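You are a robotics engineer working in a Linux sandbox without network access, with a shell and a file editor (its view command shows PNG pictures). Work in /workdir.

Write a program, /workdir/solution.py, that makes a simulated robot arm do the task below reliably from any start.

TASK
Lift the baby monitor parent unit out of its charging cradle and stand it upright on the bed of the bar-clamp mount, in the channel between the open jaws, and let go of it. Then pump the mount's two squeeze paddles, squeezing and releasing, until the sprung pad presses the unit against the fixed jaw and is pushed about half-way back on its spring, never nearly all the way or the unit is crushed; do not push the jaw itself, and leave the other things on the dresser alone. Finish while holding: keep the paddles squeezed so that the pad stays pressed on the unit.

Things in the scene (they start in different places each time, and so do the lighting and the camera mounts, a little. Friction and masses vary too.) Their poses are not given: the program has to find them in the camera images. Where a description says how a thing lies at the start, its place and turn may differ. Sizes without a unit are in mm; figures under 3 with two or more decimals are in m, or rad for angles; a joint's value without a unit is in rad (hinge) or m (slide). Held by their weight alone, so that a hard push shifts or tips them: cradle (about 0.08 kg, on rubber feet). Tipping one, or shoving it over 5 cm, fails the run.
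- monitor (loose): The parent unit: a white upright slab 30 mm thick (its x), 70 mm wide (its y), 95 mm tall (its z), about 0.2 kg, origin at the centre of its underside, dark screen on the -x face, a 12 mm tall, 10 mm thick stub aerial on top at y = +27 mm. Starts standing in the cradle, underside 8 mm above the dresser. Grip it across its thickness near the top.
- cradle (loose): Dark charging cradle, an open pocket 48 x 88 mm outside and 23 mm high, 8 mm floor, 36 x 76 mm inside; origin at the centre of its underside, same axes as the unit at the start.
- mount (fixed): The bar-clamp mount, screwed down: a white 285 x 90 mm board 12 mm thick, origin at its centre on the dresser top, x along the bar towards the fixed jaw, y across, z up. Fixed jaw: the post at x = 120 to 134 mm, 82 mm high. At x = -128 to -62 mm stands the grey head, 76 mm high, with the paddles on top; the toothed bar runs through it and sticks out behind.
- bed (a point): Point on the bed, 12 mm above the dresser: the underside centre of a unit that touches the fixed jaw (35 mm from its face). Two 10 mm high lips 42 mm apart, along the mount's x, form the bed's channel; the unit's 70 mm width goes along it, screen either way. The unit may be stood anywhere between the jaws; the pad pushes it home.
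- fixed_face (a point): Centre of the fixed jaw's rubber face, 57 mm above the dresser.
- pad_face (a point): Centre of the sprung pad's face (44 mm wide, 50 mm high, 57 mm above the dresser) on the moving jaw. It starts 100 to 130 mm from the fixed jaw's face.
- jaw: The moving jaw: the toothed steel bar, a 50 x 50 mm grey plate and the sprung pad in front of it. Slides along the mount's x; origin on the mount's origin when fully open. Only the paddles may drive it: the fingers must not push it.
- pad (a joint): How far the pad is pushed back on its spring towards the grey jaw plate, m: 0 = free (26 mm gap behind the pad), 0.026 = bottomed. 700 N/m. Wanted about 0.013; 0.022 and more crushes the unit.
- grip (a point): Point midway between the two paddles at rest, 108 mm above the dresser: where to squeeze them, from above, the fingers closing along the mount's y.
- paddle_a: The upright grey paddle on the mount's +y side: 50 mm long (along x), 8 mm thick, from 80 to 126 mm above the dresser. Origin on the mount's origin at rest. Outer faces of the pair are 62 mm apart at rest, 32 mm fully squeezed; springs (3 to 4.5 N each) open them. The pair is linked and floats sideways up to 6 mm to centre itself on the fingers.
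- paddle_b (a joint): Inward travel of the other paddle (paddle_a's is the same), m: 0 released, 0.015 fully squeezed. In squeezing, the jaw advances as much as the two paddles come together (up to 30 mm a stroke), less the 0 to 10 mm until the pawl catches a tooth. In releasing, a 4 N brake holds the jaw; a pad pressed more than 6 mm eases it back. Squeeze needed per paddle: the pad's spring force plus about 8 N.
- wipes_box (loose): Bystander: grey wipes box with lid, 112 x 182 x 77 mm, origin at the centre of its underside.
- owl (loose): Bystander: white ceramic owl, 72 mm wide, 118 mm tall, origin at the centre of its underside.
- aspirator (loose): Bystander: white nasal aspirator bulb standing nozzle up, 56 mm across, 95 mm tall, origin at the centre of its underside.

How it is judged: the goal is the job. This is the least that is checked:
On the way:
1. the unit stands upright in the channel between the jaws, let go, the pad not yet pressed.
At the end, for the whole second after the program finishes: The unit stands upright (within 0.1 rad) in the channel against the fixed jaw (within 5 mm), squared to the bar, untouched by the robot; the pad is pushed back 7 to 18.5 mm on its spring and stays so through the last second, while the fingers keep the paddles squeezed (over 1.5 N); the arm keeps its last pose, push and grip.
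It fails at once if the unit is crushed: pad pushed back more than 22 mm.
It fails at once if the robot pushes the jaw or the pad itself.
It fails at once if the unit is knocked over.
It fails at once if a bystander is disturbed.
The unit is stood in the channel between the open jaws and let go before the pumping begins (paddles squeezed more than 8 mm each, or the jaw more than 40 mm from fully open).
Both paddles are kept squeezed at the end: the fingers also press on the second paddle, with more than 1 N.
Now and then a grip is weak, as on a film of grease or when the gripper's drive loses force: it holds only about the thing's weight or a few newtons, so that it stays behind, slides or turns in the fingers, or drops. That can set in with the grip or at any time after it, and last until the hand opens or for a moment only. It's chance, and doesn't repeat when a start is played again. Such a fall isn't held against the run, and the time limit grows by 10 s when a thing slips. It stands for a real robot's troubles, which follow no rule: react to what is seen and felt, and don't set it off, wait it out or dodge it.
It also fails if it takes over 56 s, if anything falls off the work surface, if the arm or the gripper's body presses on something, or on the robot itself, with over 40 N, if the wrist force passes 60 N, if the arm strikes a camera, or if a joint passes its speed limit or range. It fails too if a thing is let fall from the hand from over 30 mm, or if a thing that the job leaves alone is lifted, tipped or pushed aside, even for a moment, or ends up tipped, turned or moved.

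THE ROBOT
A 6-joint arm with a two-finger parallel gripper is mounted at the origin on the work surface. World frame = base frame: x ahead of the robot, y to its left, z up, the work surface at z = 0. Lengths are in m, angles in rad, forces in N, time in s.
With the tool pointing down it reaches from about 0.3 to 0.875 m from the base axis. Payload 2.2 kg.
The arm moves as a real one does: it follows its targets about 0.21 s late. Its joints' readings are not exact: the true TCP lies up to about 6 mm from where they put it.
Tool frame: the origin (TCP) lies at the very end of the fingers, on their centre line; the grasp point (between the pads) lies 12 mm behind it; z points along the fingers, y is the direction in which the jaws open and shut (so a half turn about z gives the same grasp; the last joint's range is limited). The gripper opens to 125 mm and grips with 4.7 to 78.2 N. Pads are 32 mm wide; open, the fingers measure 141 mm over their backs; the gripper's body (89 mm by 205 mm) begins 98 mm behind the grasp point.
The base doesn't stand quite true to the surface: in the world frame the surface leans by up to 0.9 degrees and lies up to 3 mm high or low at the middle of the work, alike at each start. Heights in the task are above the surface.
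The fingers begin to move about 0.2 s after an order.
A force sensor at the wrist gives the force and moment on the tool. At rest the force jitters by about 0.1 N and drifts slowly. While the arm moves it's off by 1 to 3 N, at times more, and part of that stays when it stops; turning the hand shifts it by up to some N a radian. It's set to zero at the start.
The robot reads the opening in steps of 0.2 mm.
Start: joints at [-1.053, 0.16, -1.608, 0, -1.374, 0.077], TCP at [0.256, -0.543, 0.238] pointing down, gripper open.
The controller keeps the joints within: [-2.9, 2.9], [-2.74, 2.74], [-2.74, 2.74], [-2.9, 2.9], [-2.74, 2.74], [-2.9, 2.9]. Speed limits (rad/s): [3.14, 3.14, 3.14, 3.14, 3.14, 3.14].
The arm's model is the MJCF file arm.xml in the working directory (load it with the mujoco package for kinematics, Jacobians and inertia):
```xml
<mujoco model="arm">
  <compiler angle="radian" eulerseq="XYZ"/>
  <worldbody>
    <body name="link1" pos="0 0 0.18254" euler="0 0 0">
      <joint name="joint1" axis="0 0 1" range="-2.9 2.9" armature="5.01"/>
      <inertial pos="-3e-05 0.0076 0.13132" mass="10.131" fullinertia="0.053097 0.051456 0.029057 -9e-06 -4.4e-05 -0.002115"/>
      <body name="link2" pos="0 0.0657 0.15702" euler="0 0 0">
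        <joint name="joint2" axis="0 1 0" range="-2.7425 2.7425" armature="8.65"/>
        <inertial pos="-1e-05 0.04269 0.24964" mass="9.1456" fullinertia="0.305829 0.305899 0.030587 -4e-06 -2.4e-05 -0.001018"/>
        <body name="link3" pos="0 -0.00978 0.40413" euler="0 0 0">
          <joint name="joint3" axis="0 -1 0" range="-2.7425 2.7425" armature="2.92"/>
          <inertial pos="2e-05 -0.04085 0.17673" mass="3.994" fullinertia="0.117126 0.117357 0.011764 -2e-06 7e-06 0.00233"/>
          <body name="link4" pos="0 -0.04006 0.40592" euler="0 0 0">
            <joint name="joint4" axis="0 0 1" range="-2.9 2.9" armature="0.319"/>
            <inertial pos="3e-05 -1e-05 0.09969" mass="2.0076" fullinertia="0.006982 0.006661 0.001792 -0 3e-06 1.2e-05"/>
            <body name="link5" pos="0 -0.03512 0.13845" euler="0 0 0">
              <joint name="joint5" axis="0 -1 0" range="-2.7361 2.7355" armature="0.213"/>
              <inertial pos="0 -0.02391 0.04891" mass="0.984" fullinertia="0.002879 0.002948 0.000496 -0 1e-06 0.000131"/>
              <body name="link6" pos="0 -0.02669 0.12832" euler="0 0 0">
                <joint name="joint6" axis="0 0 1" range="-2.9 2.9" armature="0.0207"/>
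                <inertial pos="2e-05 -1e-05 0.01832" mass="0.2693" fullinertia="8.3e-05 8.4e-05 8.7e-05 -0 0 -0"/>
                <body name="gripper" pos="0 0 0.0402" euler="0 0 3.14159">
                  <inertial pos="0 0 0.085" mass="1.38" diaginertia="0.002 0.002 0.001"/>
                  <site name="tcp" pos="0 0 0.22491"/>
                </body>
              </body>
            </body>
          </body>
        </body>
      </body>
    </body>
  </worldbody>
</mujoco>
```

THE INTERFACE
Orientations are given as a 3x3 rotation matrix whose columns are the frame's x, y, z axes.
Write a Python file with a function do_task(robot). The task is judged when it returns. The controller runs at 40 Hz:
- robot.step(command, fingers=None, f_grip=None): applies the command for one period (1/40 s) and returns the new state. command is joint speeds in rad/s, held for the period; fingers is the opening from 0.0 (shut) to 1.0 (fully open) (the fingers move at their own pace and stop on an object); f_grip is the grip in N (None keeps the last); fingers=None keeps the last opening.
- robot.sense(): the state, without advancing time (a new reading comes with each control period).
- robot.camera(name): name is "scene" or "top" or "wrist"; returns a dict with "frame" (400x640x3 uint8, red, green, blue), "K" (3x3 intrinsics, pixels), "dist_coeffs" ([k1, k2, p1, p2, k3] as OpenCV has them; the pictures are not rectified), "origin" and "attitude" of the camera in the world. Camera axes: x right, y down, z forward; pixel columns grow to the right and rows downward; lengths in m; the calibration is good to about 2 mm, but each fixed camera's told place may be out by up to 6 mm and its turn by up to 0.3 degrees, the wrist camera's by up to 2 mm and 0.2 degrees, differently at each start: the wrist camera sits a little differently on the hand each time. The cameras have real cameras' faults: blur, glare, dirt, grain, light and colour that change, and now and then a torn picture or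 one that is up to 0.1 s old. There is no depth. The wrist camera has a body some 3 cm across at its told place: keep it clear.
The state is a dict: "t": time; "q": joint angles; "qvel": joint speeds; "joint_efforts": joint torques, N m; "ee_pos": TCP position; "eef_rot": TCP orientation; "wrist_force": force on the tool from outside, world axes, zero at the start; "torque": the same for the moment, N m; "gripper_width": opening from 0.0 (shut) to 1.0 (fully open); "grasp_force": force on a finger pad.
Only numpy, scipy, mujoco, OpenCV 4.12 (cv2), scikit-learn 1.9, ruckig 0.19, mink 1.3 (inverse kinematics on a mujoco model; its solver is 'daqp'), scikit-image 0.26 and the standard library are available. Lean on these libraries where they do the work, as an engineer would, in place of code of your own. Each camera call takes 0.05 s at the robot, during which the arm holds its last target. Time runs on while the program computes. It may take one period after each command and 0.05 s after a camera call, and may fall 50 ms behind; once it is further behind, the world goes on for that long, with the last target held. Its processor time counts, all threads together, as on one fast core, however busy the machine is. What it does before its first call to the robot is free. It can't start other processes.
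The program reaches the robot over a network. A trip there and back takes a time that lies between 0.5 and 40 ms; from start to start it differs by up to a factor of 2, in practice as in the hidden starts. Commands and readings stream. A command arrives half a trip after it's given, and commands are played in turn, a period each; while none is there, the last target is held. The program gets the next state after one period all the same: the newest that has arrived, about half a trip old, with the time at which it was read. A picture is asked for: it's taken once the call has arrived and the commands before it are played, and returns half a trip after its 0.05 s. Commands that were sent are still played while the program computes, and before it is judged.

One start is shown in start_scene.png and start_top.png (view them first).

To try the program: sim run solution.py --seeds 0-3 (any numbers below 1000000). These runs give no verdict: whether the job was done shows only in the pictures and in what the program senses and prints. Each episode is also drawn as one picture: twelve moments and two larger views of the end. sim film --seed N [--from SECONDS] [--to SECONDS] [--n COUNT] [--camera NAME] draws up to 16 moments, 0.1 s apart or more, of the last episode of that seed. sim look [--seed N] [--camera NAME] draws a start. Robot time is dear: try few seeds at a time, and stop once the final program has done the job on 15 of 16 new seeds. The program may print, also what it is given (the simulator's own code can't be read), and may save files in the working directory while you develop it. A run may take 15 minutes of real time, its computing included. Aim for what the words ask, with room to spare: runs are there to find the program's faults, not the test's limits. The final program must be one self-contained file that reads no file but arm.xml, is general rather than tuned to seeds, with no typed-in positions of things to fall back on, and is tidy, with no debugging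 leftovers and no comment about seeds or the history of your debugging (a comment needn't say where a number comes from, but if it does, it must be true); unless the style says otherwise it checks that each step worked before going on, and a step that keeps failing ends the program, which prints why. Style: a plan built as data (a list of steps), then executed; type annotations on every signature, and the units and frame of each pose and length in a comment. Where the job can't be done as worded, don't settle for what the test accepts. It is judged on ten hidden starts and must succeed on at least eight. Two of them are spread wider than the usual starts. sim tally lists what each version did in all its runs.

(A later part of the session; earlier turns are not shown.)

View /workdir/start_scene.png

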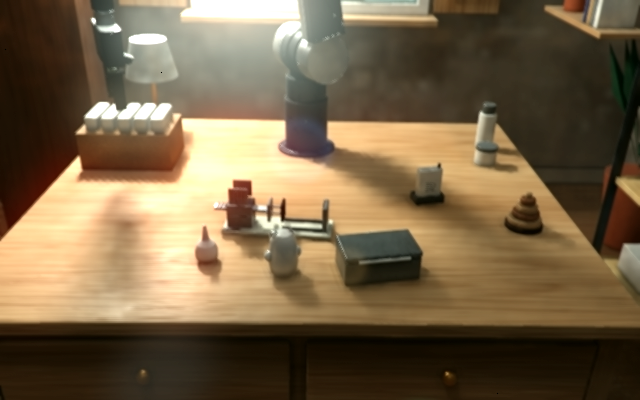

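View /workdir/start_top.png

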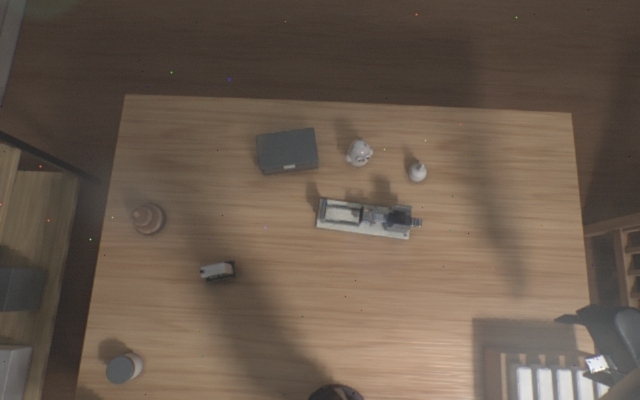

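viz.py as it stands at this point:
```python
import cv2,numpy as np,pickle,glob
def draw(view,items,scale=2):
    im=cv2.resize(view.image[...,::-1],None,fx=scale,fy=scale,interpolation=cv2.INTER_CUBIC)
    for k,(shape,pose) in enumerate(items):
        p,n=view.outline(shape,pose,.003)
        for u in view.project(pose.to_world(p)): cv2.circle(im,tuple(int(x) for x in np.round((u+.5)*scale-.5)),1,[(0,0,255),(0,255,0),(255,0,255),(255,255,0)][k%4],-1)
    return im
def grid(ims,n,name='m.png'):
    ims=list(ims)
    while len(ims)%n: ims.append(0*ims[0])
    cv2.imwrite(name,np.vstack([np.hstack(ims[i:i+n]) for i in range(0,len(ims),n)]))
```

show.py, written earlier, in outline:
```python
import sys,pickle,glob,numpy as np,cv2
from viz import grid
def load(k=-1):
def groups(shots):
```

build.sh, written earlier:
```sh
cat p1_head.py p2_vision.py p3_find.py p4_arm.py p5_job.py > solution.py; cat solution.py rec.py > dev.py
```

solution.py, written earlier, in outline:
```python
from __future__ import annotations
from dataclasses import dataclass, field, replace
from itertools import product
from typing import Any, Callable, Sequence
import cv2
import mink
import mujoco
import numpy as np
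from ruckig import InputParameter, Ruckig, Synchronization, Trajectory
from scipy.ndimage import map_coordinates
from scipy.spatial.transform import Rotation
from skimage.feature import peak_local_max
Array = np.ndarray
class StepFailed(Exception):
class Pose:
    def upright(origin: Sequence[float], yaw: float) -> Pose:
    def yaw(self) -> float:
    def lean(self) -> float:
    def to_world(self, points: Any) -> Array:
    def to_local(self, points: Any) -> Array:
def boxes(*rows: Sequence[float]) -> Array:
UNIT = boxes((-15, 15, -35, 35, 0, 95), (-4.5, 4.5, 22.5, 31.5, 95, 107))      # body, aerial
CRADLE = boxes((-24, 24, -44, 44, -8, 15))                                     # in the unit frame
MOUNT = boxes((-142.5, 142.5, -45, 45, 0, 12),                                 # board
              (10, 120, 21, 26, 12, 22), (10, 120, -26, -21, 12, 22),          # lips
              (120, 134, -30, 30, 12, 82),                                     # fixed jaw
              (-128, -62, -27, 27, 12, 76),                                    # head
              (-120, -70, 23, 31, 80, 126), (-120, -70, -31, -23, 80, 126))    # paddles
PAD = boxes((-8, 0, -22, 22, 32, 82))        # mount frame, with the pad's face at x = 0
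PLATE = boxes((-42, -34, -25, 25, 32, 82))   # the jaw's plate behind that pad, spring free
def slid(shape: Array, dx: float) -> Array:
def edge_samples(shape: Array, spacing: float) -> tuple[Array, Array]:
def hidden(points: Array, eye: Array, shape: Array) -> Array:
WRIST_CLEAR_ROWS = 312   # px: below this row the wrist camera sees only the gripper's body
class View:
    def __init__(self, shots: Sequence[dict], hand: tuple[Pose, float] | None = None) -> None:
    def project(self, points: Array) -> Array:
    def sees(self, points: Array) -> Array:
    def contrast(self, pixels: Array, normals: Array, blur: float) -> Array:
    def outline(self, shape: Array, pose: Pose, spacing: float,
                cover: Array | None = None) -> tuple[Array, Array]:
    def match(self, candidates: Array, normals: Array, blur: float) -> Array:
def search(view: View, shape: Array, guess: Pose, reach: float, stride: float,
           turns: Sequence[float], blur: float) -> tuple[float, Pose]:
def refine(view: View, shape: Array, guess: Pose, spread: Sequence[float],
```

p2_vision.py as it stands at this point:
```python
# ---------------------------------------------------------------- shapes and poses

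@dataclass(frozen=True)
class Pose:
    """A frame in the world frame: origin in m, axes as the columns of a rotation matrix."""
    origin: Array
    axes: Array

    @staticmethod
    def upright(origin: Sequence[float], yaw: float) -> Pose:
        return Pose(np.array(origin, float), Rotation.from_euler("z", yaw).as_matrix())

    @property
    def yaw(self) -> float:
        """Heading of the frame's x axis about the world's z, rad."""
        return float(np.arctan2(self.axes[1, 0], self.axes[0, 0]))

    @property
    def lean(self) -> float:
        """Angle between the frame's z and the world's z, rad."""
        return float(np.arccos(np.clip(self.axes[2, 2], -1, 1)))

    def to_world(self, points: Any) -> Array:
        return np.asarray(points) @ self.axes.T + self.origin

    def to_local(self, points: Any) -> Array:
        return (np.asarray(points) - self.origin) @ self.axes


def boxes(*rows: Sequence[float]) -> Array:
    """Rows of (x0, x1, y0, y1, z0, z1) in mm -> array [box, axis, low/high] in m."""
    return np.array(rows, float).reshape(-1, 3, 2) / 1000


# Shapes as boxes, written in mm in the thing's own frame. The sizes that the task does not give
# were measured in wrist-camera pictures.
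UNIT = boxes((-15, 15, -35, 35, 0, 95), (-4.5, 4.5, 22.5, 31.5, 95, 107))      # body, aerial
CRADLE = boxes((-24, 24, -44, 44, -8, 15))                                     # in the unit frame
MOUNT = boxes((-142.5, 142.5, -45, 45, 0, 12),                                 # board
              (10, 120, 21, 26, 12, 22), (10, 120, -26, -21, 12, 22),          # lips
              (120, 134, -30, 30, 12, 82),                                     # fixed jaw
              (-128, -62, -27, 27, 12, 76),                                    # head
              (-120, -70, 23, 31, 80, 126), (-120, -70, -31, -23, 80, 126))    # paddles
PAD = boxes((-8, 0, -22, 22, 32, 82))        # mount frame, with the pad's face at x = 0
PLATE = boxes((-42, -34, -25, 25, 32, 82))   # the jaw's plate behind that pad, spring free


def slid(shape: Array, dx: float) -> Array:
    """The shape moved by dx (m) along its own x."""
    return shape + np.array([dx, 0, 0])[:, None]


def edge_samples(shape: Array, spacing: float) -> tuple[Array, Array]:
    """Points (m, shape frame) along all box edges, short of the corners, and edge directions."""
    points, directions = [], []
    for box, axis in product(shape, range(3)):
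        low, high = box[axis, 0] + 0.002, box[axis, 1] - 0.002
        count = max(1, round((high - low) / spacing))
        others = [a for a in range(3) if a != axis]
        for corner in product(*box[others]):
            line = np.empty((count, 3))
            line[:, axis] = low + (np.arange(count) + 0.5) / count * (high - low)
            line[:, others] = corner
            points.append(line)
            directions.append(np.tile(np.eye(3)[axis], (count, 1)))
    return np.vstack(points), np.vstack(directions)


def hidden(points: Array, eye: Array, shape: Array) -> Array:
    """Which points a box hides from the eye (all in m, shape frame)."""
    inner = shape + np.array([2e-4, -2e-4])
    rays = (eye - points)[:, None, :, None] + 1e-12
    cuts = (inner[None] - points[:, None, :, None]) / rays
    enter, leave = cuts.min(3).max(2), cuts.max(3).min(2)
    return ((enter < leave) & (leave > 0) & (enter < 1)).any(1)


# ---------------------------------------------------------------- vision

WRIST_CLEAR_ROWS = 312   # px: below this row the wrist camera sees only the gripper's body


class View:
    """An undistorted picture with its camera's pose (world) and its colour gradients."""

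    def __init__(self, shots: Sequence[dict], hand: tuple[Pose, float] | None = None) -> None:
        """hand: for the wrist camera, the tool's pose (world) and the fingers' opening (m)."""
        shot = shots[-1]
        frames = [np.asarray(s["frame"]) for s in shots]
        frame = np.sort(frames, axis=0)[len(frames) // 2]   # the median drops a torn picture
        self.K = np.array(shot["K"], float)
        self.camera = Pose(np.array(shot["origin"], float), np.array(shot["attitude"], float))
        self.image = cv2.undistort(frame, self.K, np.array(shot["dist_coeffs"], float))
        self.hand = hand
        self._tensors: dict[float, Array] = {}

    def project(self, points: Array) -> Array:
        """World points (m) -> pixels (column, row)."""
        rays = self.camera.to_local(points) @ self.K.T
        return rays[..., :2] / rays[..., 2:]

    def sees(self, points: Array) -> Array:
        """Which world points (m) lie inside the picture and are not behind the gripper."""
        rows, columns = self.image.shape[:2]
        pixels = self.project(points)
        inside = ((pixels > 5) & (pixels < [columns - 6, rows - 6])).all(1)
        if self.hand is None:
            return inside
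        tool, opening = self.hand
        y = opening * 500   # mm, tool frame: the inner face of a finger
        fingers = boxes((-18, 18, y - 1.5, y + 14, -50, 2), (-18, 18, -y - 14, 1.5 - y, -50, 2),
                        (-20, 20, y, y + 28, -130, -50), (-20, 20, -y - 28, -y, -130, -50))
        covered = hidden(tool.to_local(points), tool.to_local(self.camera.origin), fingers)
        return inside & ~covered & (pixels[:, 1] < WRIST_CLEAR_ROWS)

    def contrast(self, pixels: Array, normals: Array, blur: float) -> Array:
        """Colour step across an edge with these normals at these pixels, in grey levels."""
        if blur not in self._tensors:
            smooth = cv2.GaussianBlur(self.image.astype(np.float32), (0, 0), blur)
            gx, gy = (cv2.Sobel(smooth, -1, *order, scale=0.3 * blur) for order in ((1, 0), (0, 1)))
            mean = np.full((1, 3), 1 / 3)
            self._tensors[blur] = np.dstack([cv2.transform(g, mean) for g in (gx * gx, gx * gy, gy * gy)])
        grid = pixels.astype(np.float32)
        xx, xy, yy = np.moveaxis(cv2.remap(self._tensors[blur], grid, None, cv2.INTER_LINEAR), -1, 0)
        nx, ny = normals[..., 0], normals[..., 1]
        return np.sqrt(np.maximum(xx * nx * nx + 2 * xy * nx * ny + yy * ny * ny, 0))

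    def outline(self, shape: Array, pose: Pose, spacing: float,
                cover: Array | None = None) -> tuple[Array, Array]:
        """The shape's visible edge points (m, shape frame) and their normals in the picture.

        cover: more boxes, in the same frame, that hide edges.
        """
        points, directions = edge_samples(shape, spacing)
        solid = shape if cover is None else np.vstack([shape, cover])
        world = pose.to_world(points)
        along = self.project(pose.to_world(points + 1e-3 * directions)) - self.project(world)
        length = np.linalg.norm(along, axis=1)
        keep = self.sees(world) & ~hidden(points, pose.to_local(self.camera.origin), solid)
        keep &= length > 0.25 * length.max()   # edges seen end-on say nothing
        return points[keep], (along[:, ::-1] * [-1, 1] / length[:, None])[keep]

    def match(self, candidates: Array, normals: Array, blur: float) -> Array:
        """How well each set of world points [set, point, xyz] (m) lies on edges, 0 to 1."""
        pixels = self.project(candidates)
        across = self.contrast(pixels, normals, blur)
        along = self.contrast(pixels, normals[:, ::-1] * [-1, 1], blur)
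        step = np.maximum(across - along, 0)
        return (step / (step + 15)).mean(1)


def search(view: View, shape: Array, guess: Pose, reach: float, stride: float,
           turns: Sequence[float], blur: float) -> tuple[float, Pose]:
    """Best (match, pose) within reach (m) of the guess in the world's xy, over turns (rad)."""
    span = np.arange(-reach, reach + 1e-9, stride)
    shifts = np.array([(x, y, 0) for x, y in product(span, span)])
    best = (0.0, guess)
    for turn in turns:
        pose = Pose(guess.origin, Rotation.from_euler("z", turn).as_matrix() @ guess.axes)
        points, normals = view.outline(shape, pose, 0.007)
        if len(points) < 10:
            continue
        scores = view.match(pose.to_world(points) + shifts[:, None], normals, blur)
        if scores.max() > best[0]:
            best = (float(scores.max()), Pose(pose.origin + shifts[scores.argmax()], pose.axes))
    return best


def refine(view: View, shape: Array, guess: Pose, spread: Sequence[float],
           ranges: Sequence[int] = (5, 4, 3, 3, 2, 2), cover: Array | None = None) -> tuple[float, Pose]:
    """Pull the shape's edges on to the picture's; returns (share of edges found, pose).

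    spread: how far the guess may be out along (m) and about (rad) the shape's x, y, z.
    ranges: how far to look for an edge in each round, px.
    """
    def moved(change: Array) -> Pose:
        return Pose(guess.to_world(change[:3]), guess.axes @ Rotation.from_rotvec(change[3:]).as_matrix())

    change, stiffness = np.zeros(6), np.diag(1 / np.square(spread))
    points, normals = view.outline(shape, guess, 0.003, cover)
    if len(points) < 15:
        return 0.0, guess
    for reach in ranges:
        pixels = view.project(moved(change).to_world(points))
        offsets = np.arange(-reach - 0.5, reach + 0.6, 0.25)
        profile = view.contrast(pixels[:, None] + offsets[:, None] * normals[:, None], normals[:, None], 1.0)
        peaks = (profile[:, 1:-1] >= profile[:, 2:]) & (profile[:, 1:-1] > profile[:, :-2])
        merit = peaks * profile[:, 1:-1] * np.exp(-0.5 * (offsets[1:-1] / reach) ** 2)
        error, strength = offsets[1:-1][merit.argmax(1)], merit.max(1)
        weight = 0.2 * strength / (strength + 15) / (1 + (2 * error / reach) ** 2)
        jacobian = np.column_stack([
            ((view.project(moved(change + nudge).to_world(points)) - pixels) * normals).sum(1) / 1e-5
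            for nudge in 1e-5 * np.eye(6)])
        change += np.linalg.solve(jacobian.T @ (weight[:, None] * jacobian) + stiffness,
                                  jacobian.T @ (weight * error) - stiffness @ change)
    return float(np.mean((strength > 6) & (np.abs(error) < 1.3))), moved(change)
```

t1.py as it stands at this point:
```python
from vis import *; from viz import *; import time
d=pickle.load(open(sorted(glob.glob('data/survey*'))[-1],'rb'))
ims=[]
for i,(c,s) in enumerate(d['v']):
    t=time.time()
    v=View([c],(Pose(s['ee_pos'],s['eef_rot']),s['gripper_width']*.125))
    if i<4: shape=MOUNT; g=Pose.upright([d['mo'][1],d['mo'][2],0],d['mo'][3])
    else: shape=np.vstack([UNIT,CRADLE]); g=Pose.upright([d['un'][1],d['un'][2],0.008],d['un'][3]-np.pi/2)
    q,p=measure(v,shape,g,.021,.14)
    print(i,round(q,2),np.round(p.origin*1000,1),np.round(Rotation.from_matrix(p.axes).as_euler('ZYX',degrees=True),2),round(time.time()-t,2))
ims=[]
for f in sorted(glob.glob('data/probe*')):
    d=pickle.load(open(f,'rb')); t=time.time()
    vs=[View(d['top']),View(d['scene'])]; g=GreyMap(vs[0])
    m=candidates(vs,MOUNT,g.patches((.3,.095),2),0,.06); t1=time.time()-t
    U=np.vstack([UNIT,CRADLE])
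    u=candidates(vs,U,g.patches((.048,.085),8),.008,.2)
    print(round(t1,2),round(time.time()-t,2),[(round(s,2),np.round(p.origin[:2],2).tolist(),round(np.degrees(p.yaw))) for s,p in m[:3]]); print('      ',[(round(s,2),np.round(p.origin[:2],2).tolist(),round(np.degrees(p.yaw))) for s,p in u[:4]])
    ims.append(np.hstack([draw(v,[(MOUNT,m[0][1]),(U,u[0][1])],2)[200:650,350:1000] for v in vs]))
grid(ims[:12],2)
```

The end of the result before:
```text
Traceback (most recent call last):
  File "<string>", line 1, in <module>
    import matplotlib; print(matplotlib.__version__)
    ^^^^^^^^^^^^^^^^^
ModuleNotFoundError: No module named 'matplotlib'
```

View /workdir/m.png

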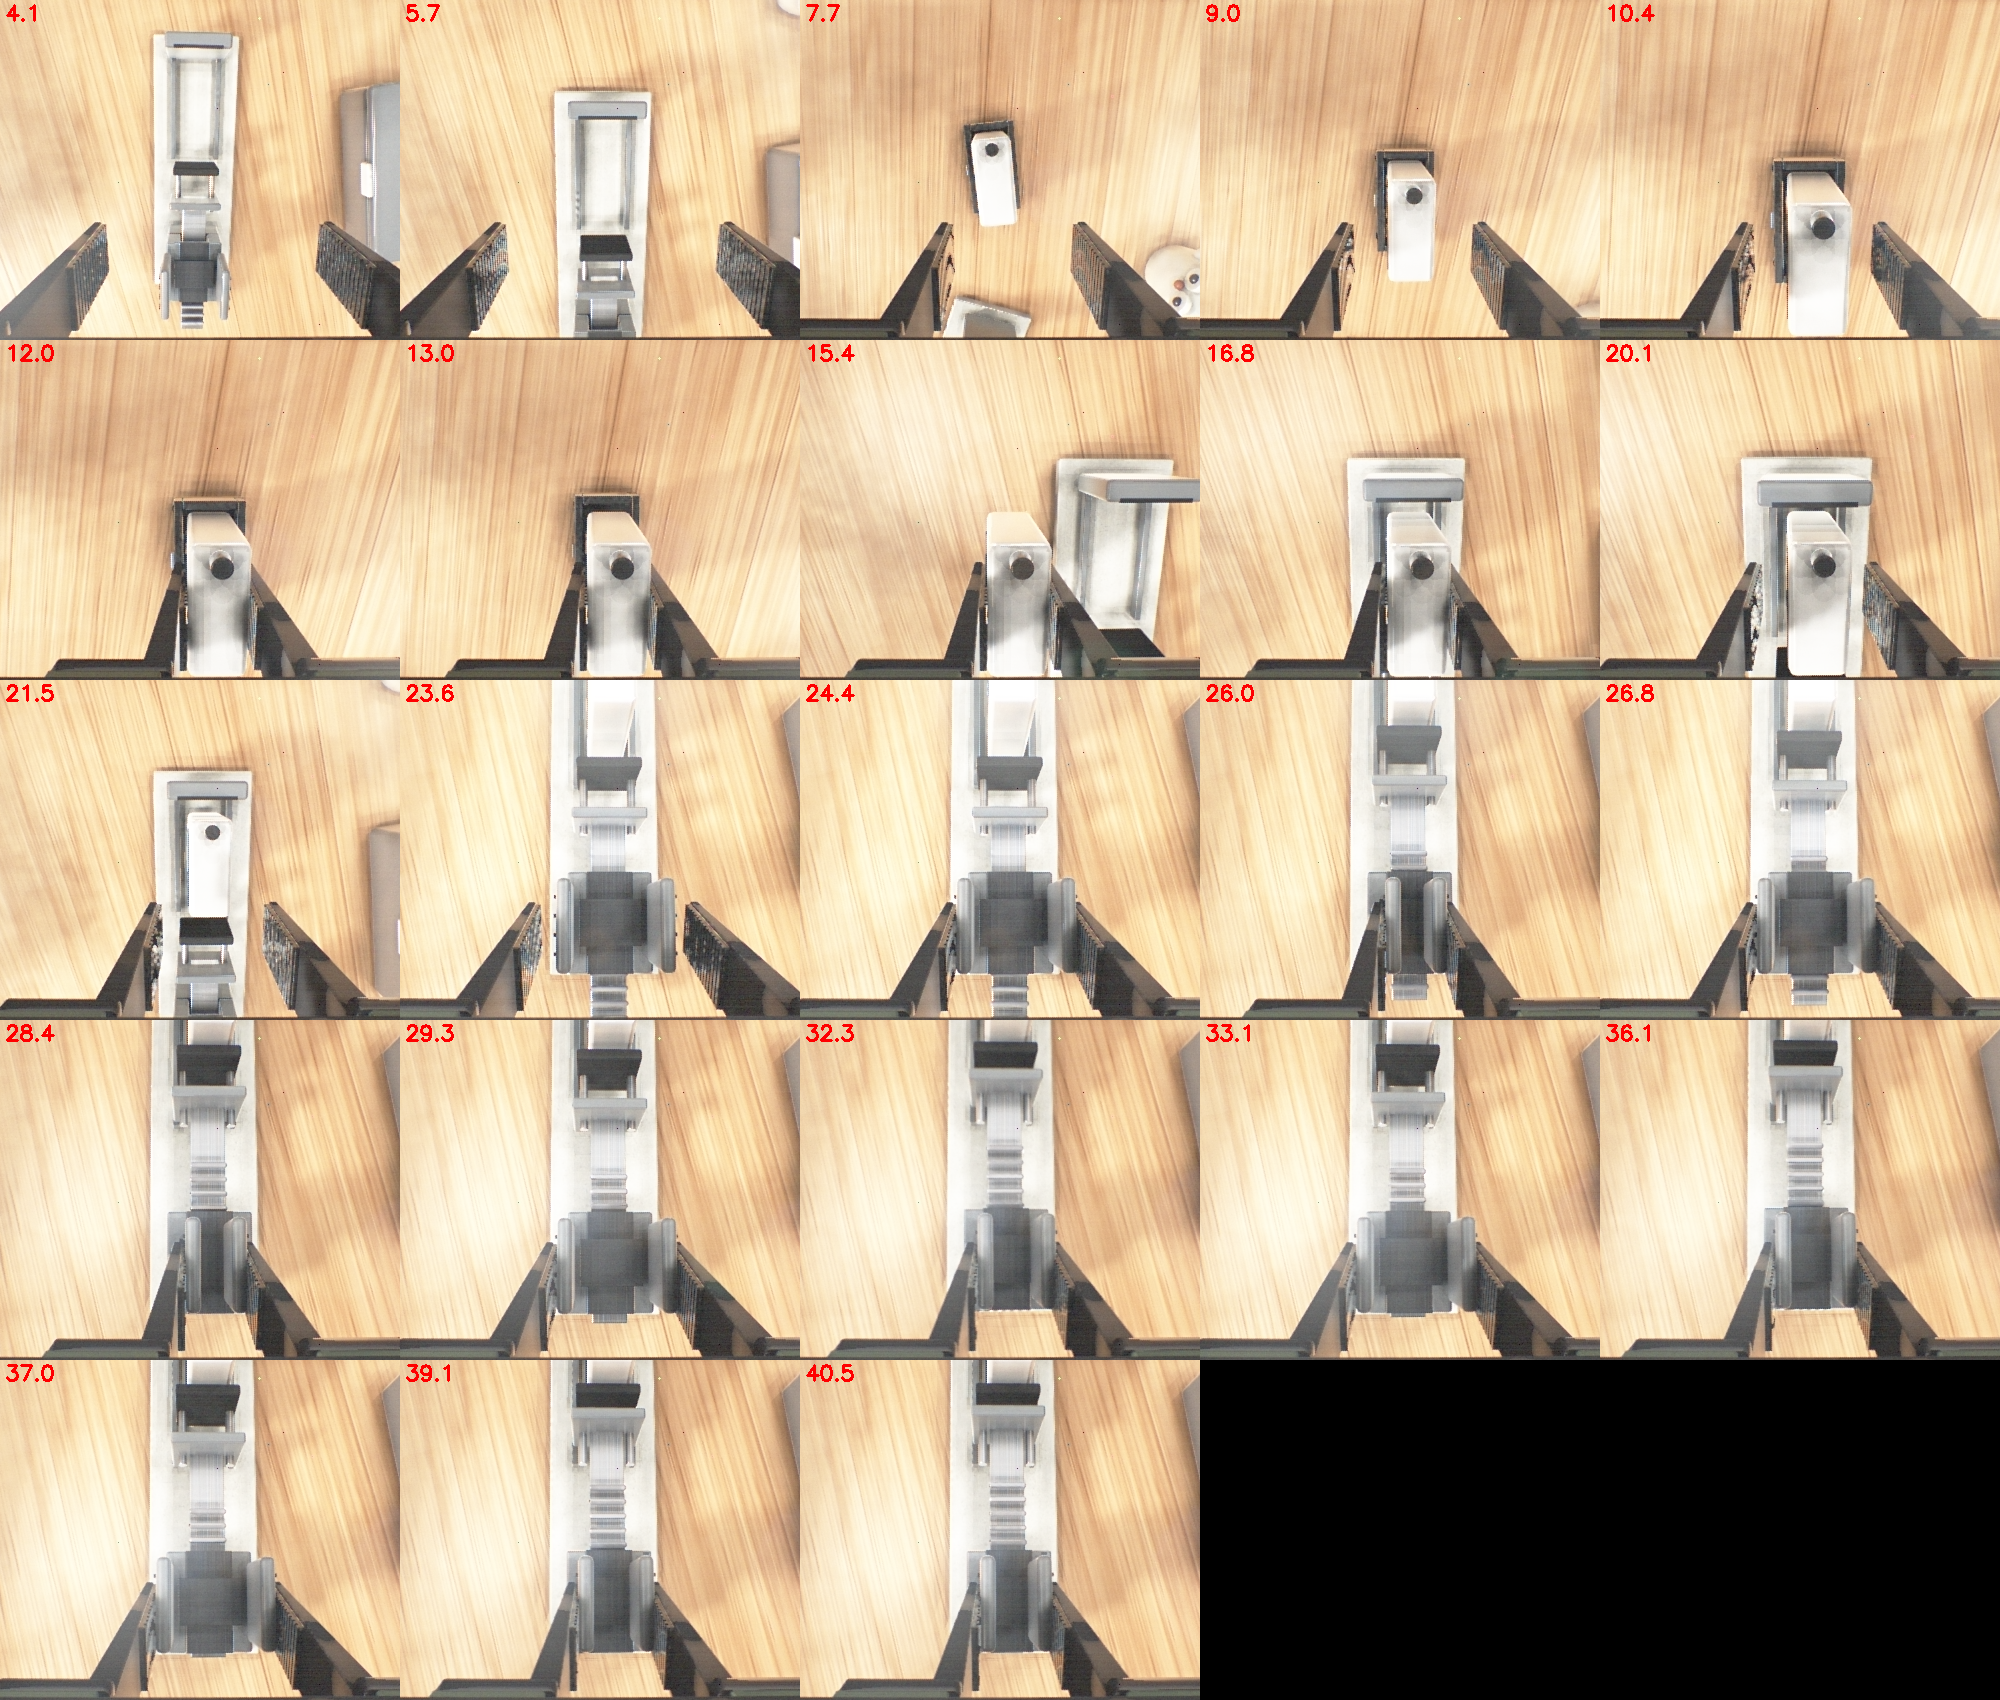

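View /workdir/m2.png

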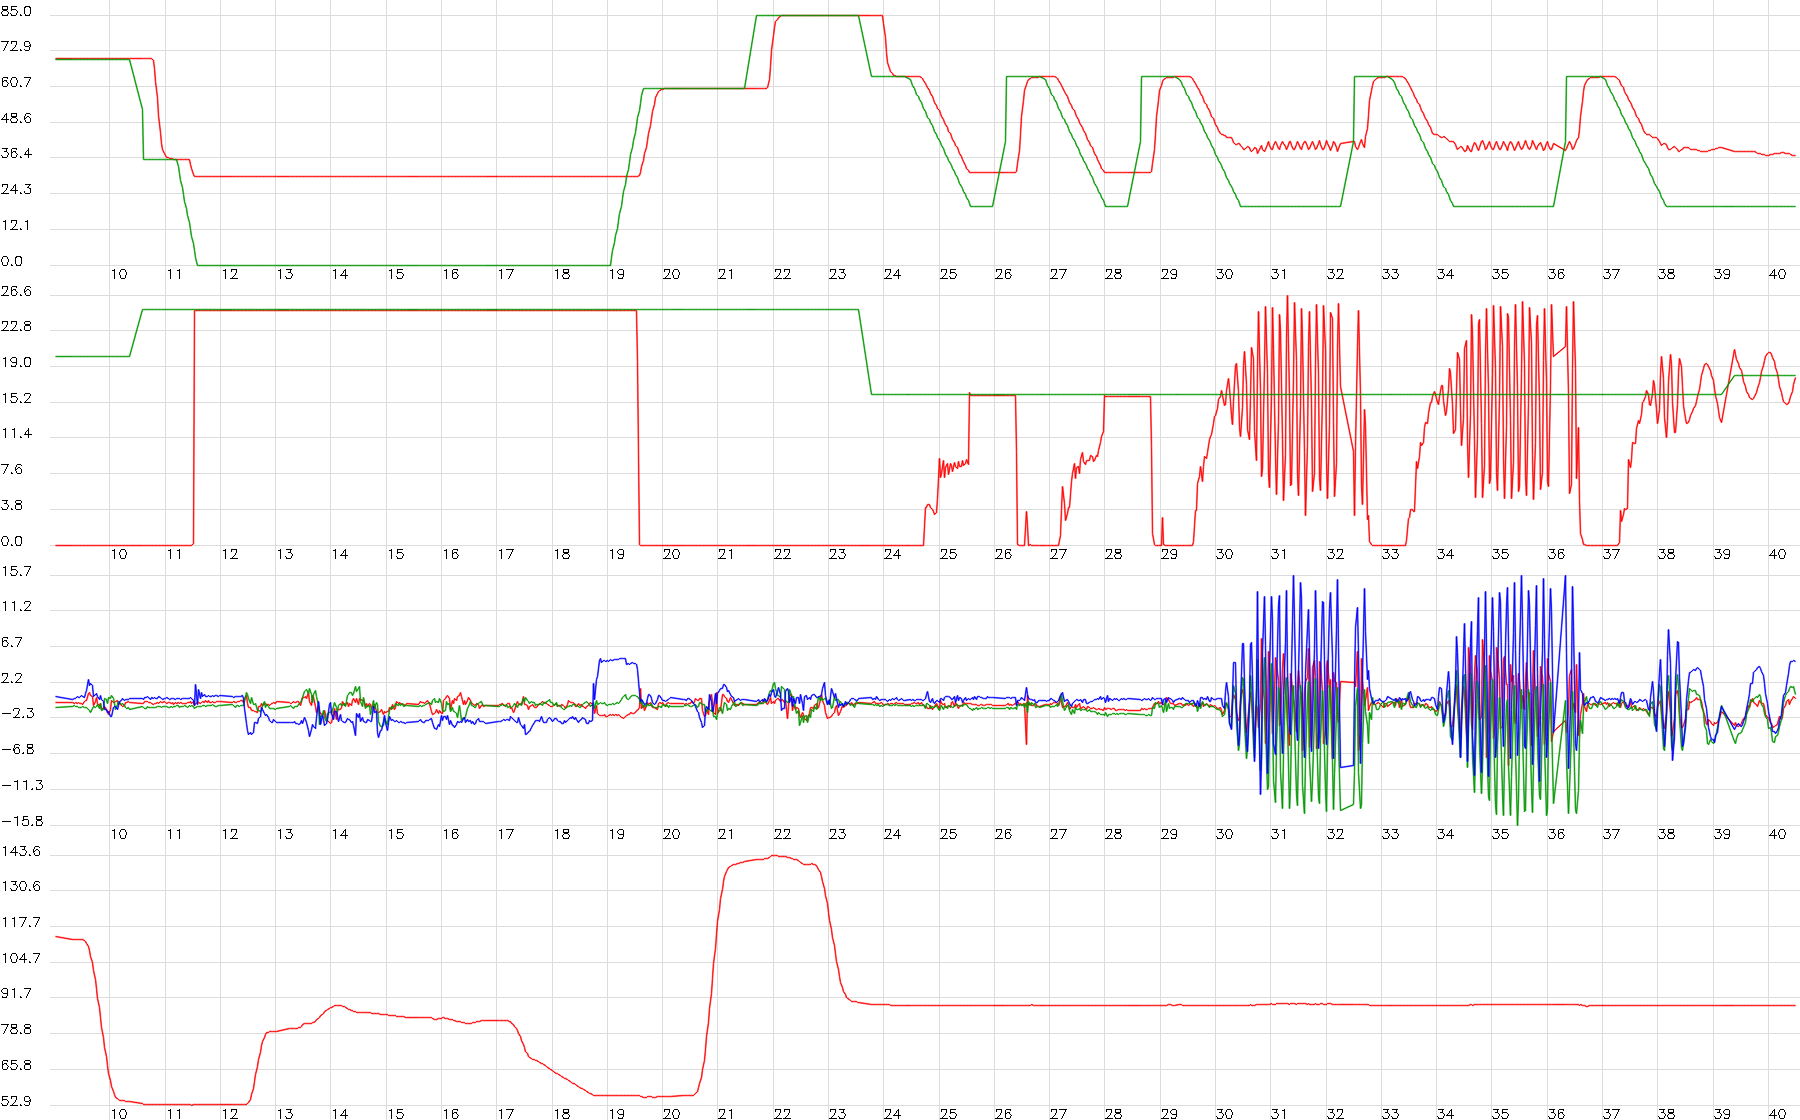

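```bash
cd /workdir; cat > t3.py <<'E'
from solution import *; from viz import *; from show import load,groups
def mk(g):
    s=g[0][2]; return View([x[1] for x in g],(Pose(s['ee_pos'],s['eef_rot']),s['gripper_width']*.125))
def P(p): return np.round(p.origin*1000,1),np.round(Rotation.from_matrix(p.axes).as_euler('ZYX',degrees=True),2)
if __name__=='__main__':
    steps,shots=load(); G=[g for g in groups(shots) if g[0][0]=='wrist']; V=[mk(g) for g in G]
    m0=Pose.upright([.5414,.0036,-.0085],np.radians(76.16))
    ims=[]
    for i in (0,1,7,11):
        q,m=measure(V[i],MOUNT,m0,.003,0); print(i,q,P(m))
        ims.append(draw(V[i],[(MOUNT,m)],4)[:1350,950:1650] if i!=7 else draw(V[i],[(MOUNT,m)],4)[:1350,1400:2100])
    grid(ims,4)
E
python t3.py
```

View /workdir/m.png

```text
0 0.7180232558139535 (array([540.8,   2. ,  -1.7]), array([ 7.646e+01, -6.000e-02,  7.100e-01]))
1 0.7916666666666666 (array([541.5,   3.4,  -9.3]), array([76.15, -0.67,  0.21]))
7 0.7118226600985221 (array([544.1,   2.4, -11.2]), array([76.27, -0.88,  0.1 ]))
11 0.7724425887265136 (array([541.4,   4.5,  -5.4]), array([76.39,  0.1 ,  0.86]))
```

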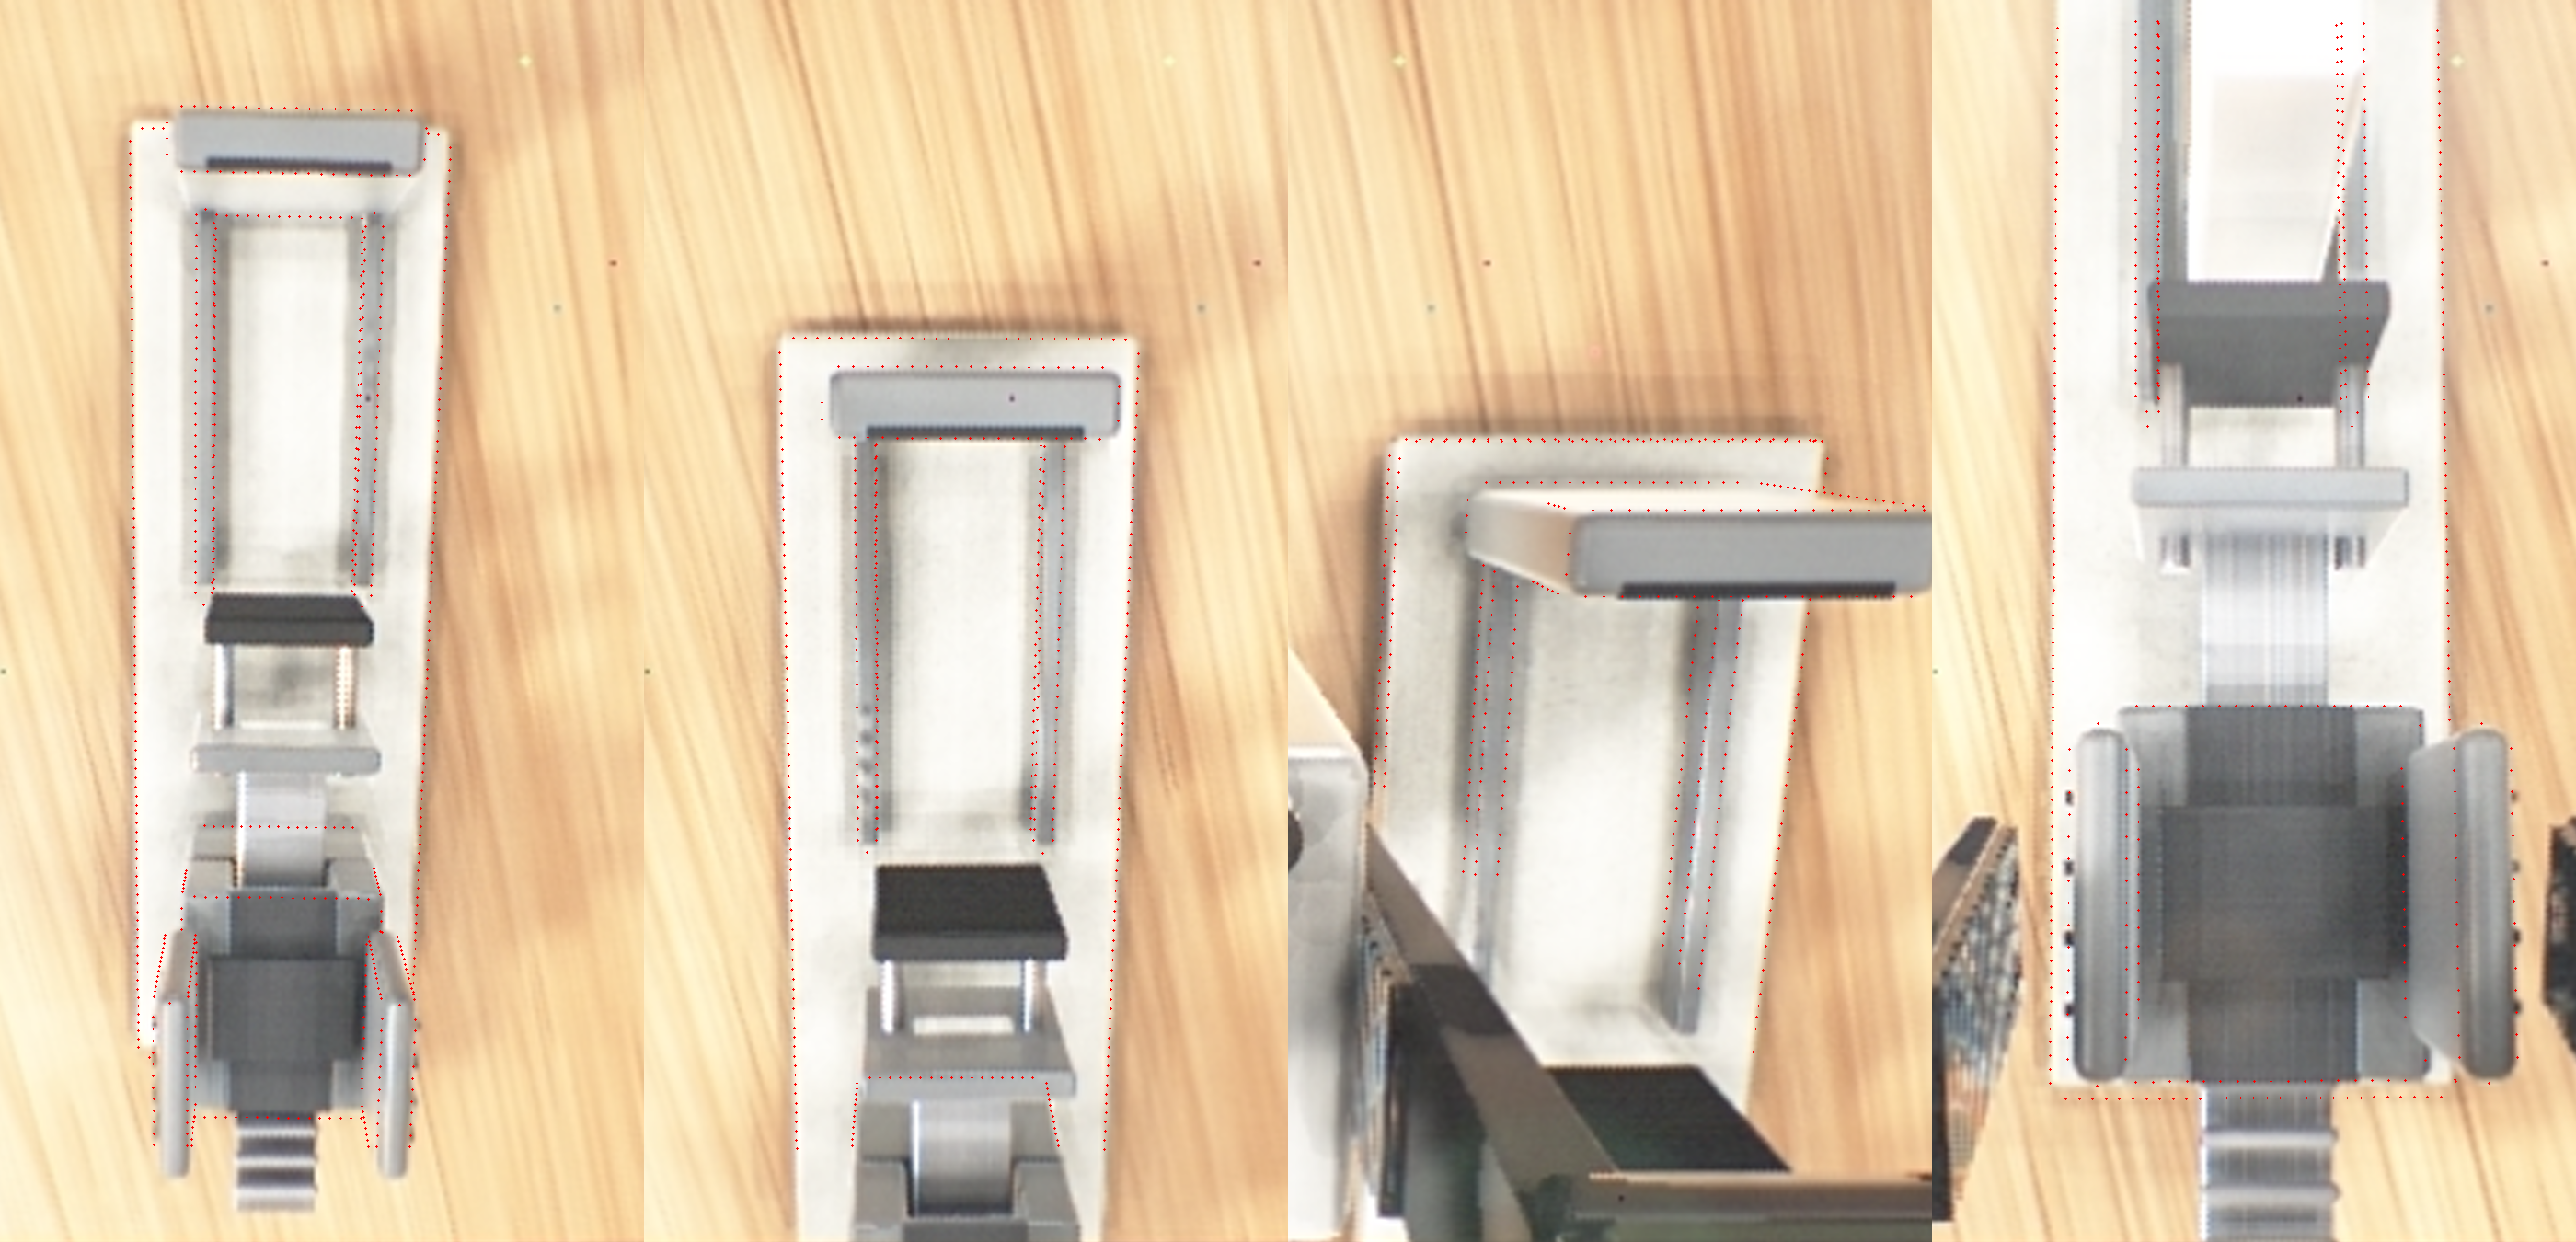

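```bash
cd /workdir; python - <<'E'
s=open('p2_vision.py').read()
s=s.replace("count = max(1, round((high - low) / spacing))","count = np.clip(round((high - low) / spacing), 1, 20)   # long edges must not outvote the rest")
old=s[s.index("MOUNT = boxes("):s.index("PAD = boxes")]
s=s.replace(old,'''MOUNT = boxes((-142.5, 142.5, -45, 45, 0, 12),                                 # board
              (10, 120, 21, 26, 6, 22), (10, 120, -26, -21, 6, 22),            # lips
              (120, 133.5, -29.5, 29.5, 6, 81.5),                              # fixed jaw
              (-128, -62, -27, 27, 6, 76),                                     # head
              (-120, -70, 23.5, 30.5, 80, 125), (-120, -70, -30.5, -23.5, 80, 125))   # paddles
''')
open('p2_vision.py','w').write(s)
E
sh build.sh; cat > t4.py <<'E'
from t3 import *
steps,shots=load(0); G=[g for g in groups(shots) if g[0][0]=='wrist']; V=[mk(g) for g in G]
m0=Pose.upright([.5414,.0036,-.0085],np.radians(76.16))
for i in (0,1,7,10,11):
    q,m=measure(V[i],MOUNT,m0,.003,0); print(i,round(q,2),P(m))
d=pickle.load(open(sorted(glob.glob('data/survey*'))[-1],'rb'))
for i,(c,s) in enumerate(d['v'][:4]):
    v=View([c],(Pose(s['ee_pos'],s['eef_rot']),s['gripper_width']*.125))
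    q,p=measure(v,MOUNT,Pose.upright([d['mo'][1],d['mo'][2],0],d['mo'][3]),.021,.14); print(i,round(q,2),P(p))
print('in hand')
for i in (4,5,6,7,8,9):
    v=V[i]; tool=v.hand[0]
    g=Pose.upright(tool.origin-[0,0,.052],tool.yaw-np.pi/2)
    pts,n=v.outline(UNIT,g,.003)
    sh=np.array([(0,y,z) for y in np.arange(-.03,.031,.001) for z in np.arange(-.045,.012,.001)])
    sc=v.match(g.to_world(pts+sh[:,None]),n,1.)
    q,p=refine(v,UNIT,Pose(g.to_world(sh[sc.argmax()]),g.axes),(.002,.005,.005,.05,.005,.01),(3,2,2))
    far=np.linalg.norm(sh-sh[sc.argmax()],axis=1)>.008
    print(i,sh[sc.argmax()].round(3),sc.max().round(2),sc[far].max().round(2),round(q,2),(g.to_local(p.origin)*1000).round(1),P(p)[1])
print('pad')
ims=[]
for i in [0,1]+list(range(11,len(V))):
    v=V[i]; xs=np.arange(-.02,.075,.0005); out=[]
    for shp in (PAD,PLATE):
        top=shp.copy(); top[:,2,0]=top[:,2,1]-.0005
        sc=[]
        for x in xs:
            pts,n=v.outline(slid(top,x),m0,.003)
            sc.append(v.match(m0.to_world(pts)[None],n,1.)[0] if len(pts) else 0)
        out.append(np.array(sc))
    tot=out[0][:,None]+out[1][None]; c=xs[None]-xs[:,None]; tot[(c<-.003)|(c>.024)]=0
    a,b=np.unravel_index(tot.argmax(),tot.shape)
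    print(i,round(G[i][0][2]['t'],1),round(v.hand[1]*1000,1),'face',round(xs[a]*1000,1),'plate',round(xs[b]*1000,1),'c',round((xs[b]-xs[a])*1000,1),out[0][a].round(2),out[1][b].round(2))
    ims.append(draw(v,[(slid(PAD,xs[a]),m0),(slid(PLATE,xs[b]),m0)],3)[:480,800:1150])
grid(ims[2:],6)
E
python t4.py
```

View /workdir/m.png

```text
0 0.68 (array([5.413e+02, 1.600e+00, 3.000e-01]), array([7.66e+01, 1.00e-02, 4.90e-01]))
1 0.73 (array([541.6,   2.8,  -2.3]), array([76.05, -0.3 ,  0.12]))
7 0.82 (array([542.1,   3.1,  -6.4]), array([ 7.603e+01, -7.000e-01,  6.000e-02]))
10 0.72 (array([542. ,   2.8,  -5.6]), array([76.09, -0.32,  0.15]))
11 0.72 (array([542. ,   4.4,  -3.2]), array([7.664e+01, 3.000e-02, 4.100e-01]))
0 0.77 (array([558.1,  88.9,  -1.3]), array([1.0338e+02, 3.0000e-02, 3.4000e-01]))
1 0.68 (array([557.4,  91. ,  -3.1]), array([1.0345e+02, 8.0000e-02, 2.4000e-01]))
2 0.83 (array([558.2,  91. ,  -8.3]), array([102.95,  -0.19,   0.11]))
3 0.63 (array([556.5,  91.5,  -5.1]), array([1.0328e+02, 1.0000e-02, 4.1000e-01]))
in hand
4 [0.    0.001 0.005] 0.5 0.45 0.8 [ 0.7 -0.   1.1] [9.44 0.03 0.01]
5 [0.    0.002 0.008] 0.48 0.46 0.81 [0.6 0.8 4.1] [9.41 0.03 0.02]
6 [0.    0.001 0.006] 0.45 0.43 0.72 [1.  0.9 3.8] [9.44 0.04 0.2 ]
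7 [0.    0.001 0.006] 0.45 0.43 0.8 [0.7 0.4 2.8] [-13.7    0.03   0.21]
8 [ 0.     0.019 -0.023] 0.39 0.39 0.58 [  0.5  18.8 -25.9] [-13.72   0.02   0.1 ]
9 [0.    0.003 0.009] 0.48 0.47 0.64 [0.4 2.4 7.8] [-13.7    0.02  -0.04]
pad
0 4.1 125.0 face 13.5 plate 13.0 c -0.5 0.55 0.44
1 5.7 125.0 face 11.5 plate 19.0 c 7.5 0.59 0.42
11 23.6 84.9 face 17.0 plate 16.0 c -1.0 0.46 0.39
12 24.4 64.1 face 17.0 plate 16.0 c -1.0 0.46 0.43
13 26.0 31.4 face 38.5 plate 45.0 c 6.5 0.44 0.33
14 26.8 64.1 face 35.0 plate 42.0 c 7.0 0.47 0.36
15 28.4 31.4 face 53.0 plate 58.0 c 5.0 0.5 0.47
16 29.3 64.1 face 50.0 plate 55.5 c 5.5 0.51 0.32
17 32.3 41.4 face 53.5 plate 69.0 c 15.5 0.56 0.52
18 33.1 64.1 face 53.0 plate 56.5 c 3.5 0.5 0.3
19 36.1 41.2 face 53.0 plate 69.0 c 16.0 0.56 0.51
20 37.0 64.1 face 53.0 plate 52.5 c -0.5 0.49 0.25
21 39.1 39.8 face 53.0 plate 70.5 c 17.5 0.5 0.48
22 40.5 37.1 face 53.0 plate 72.0 c 19.0 0.49 0.51
```

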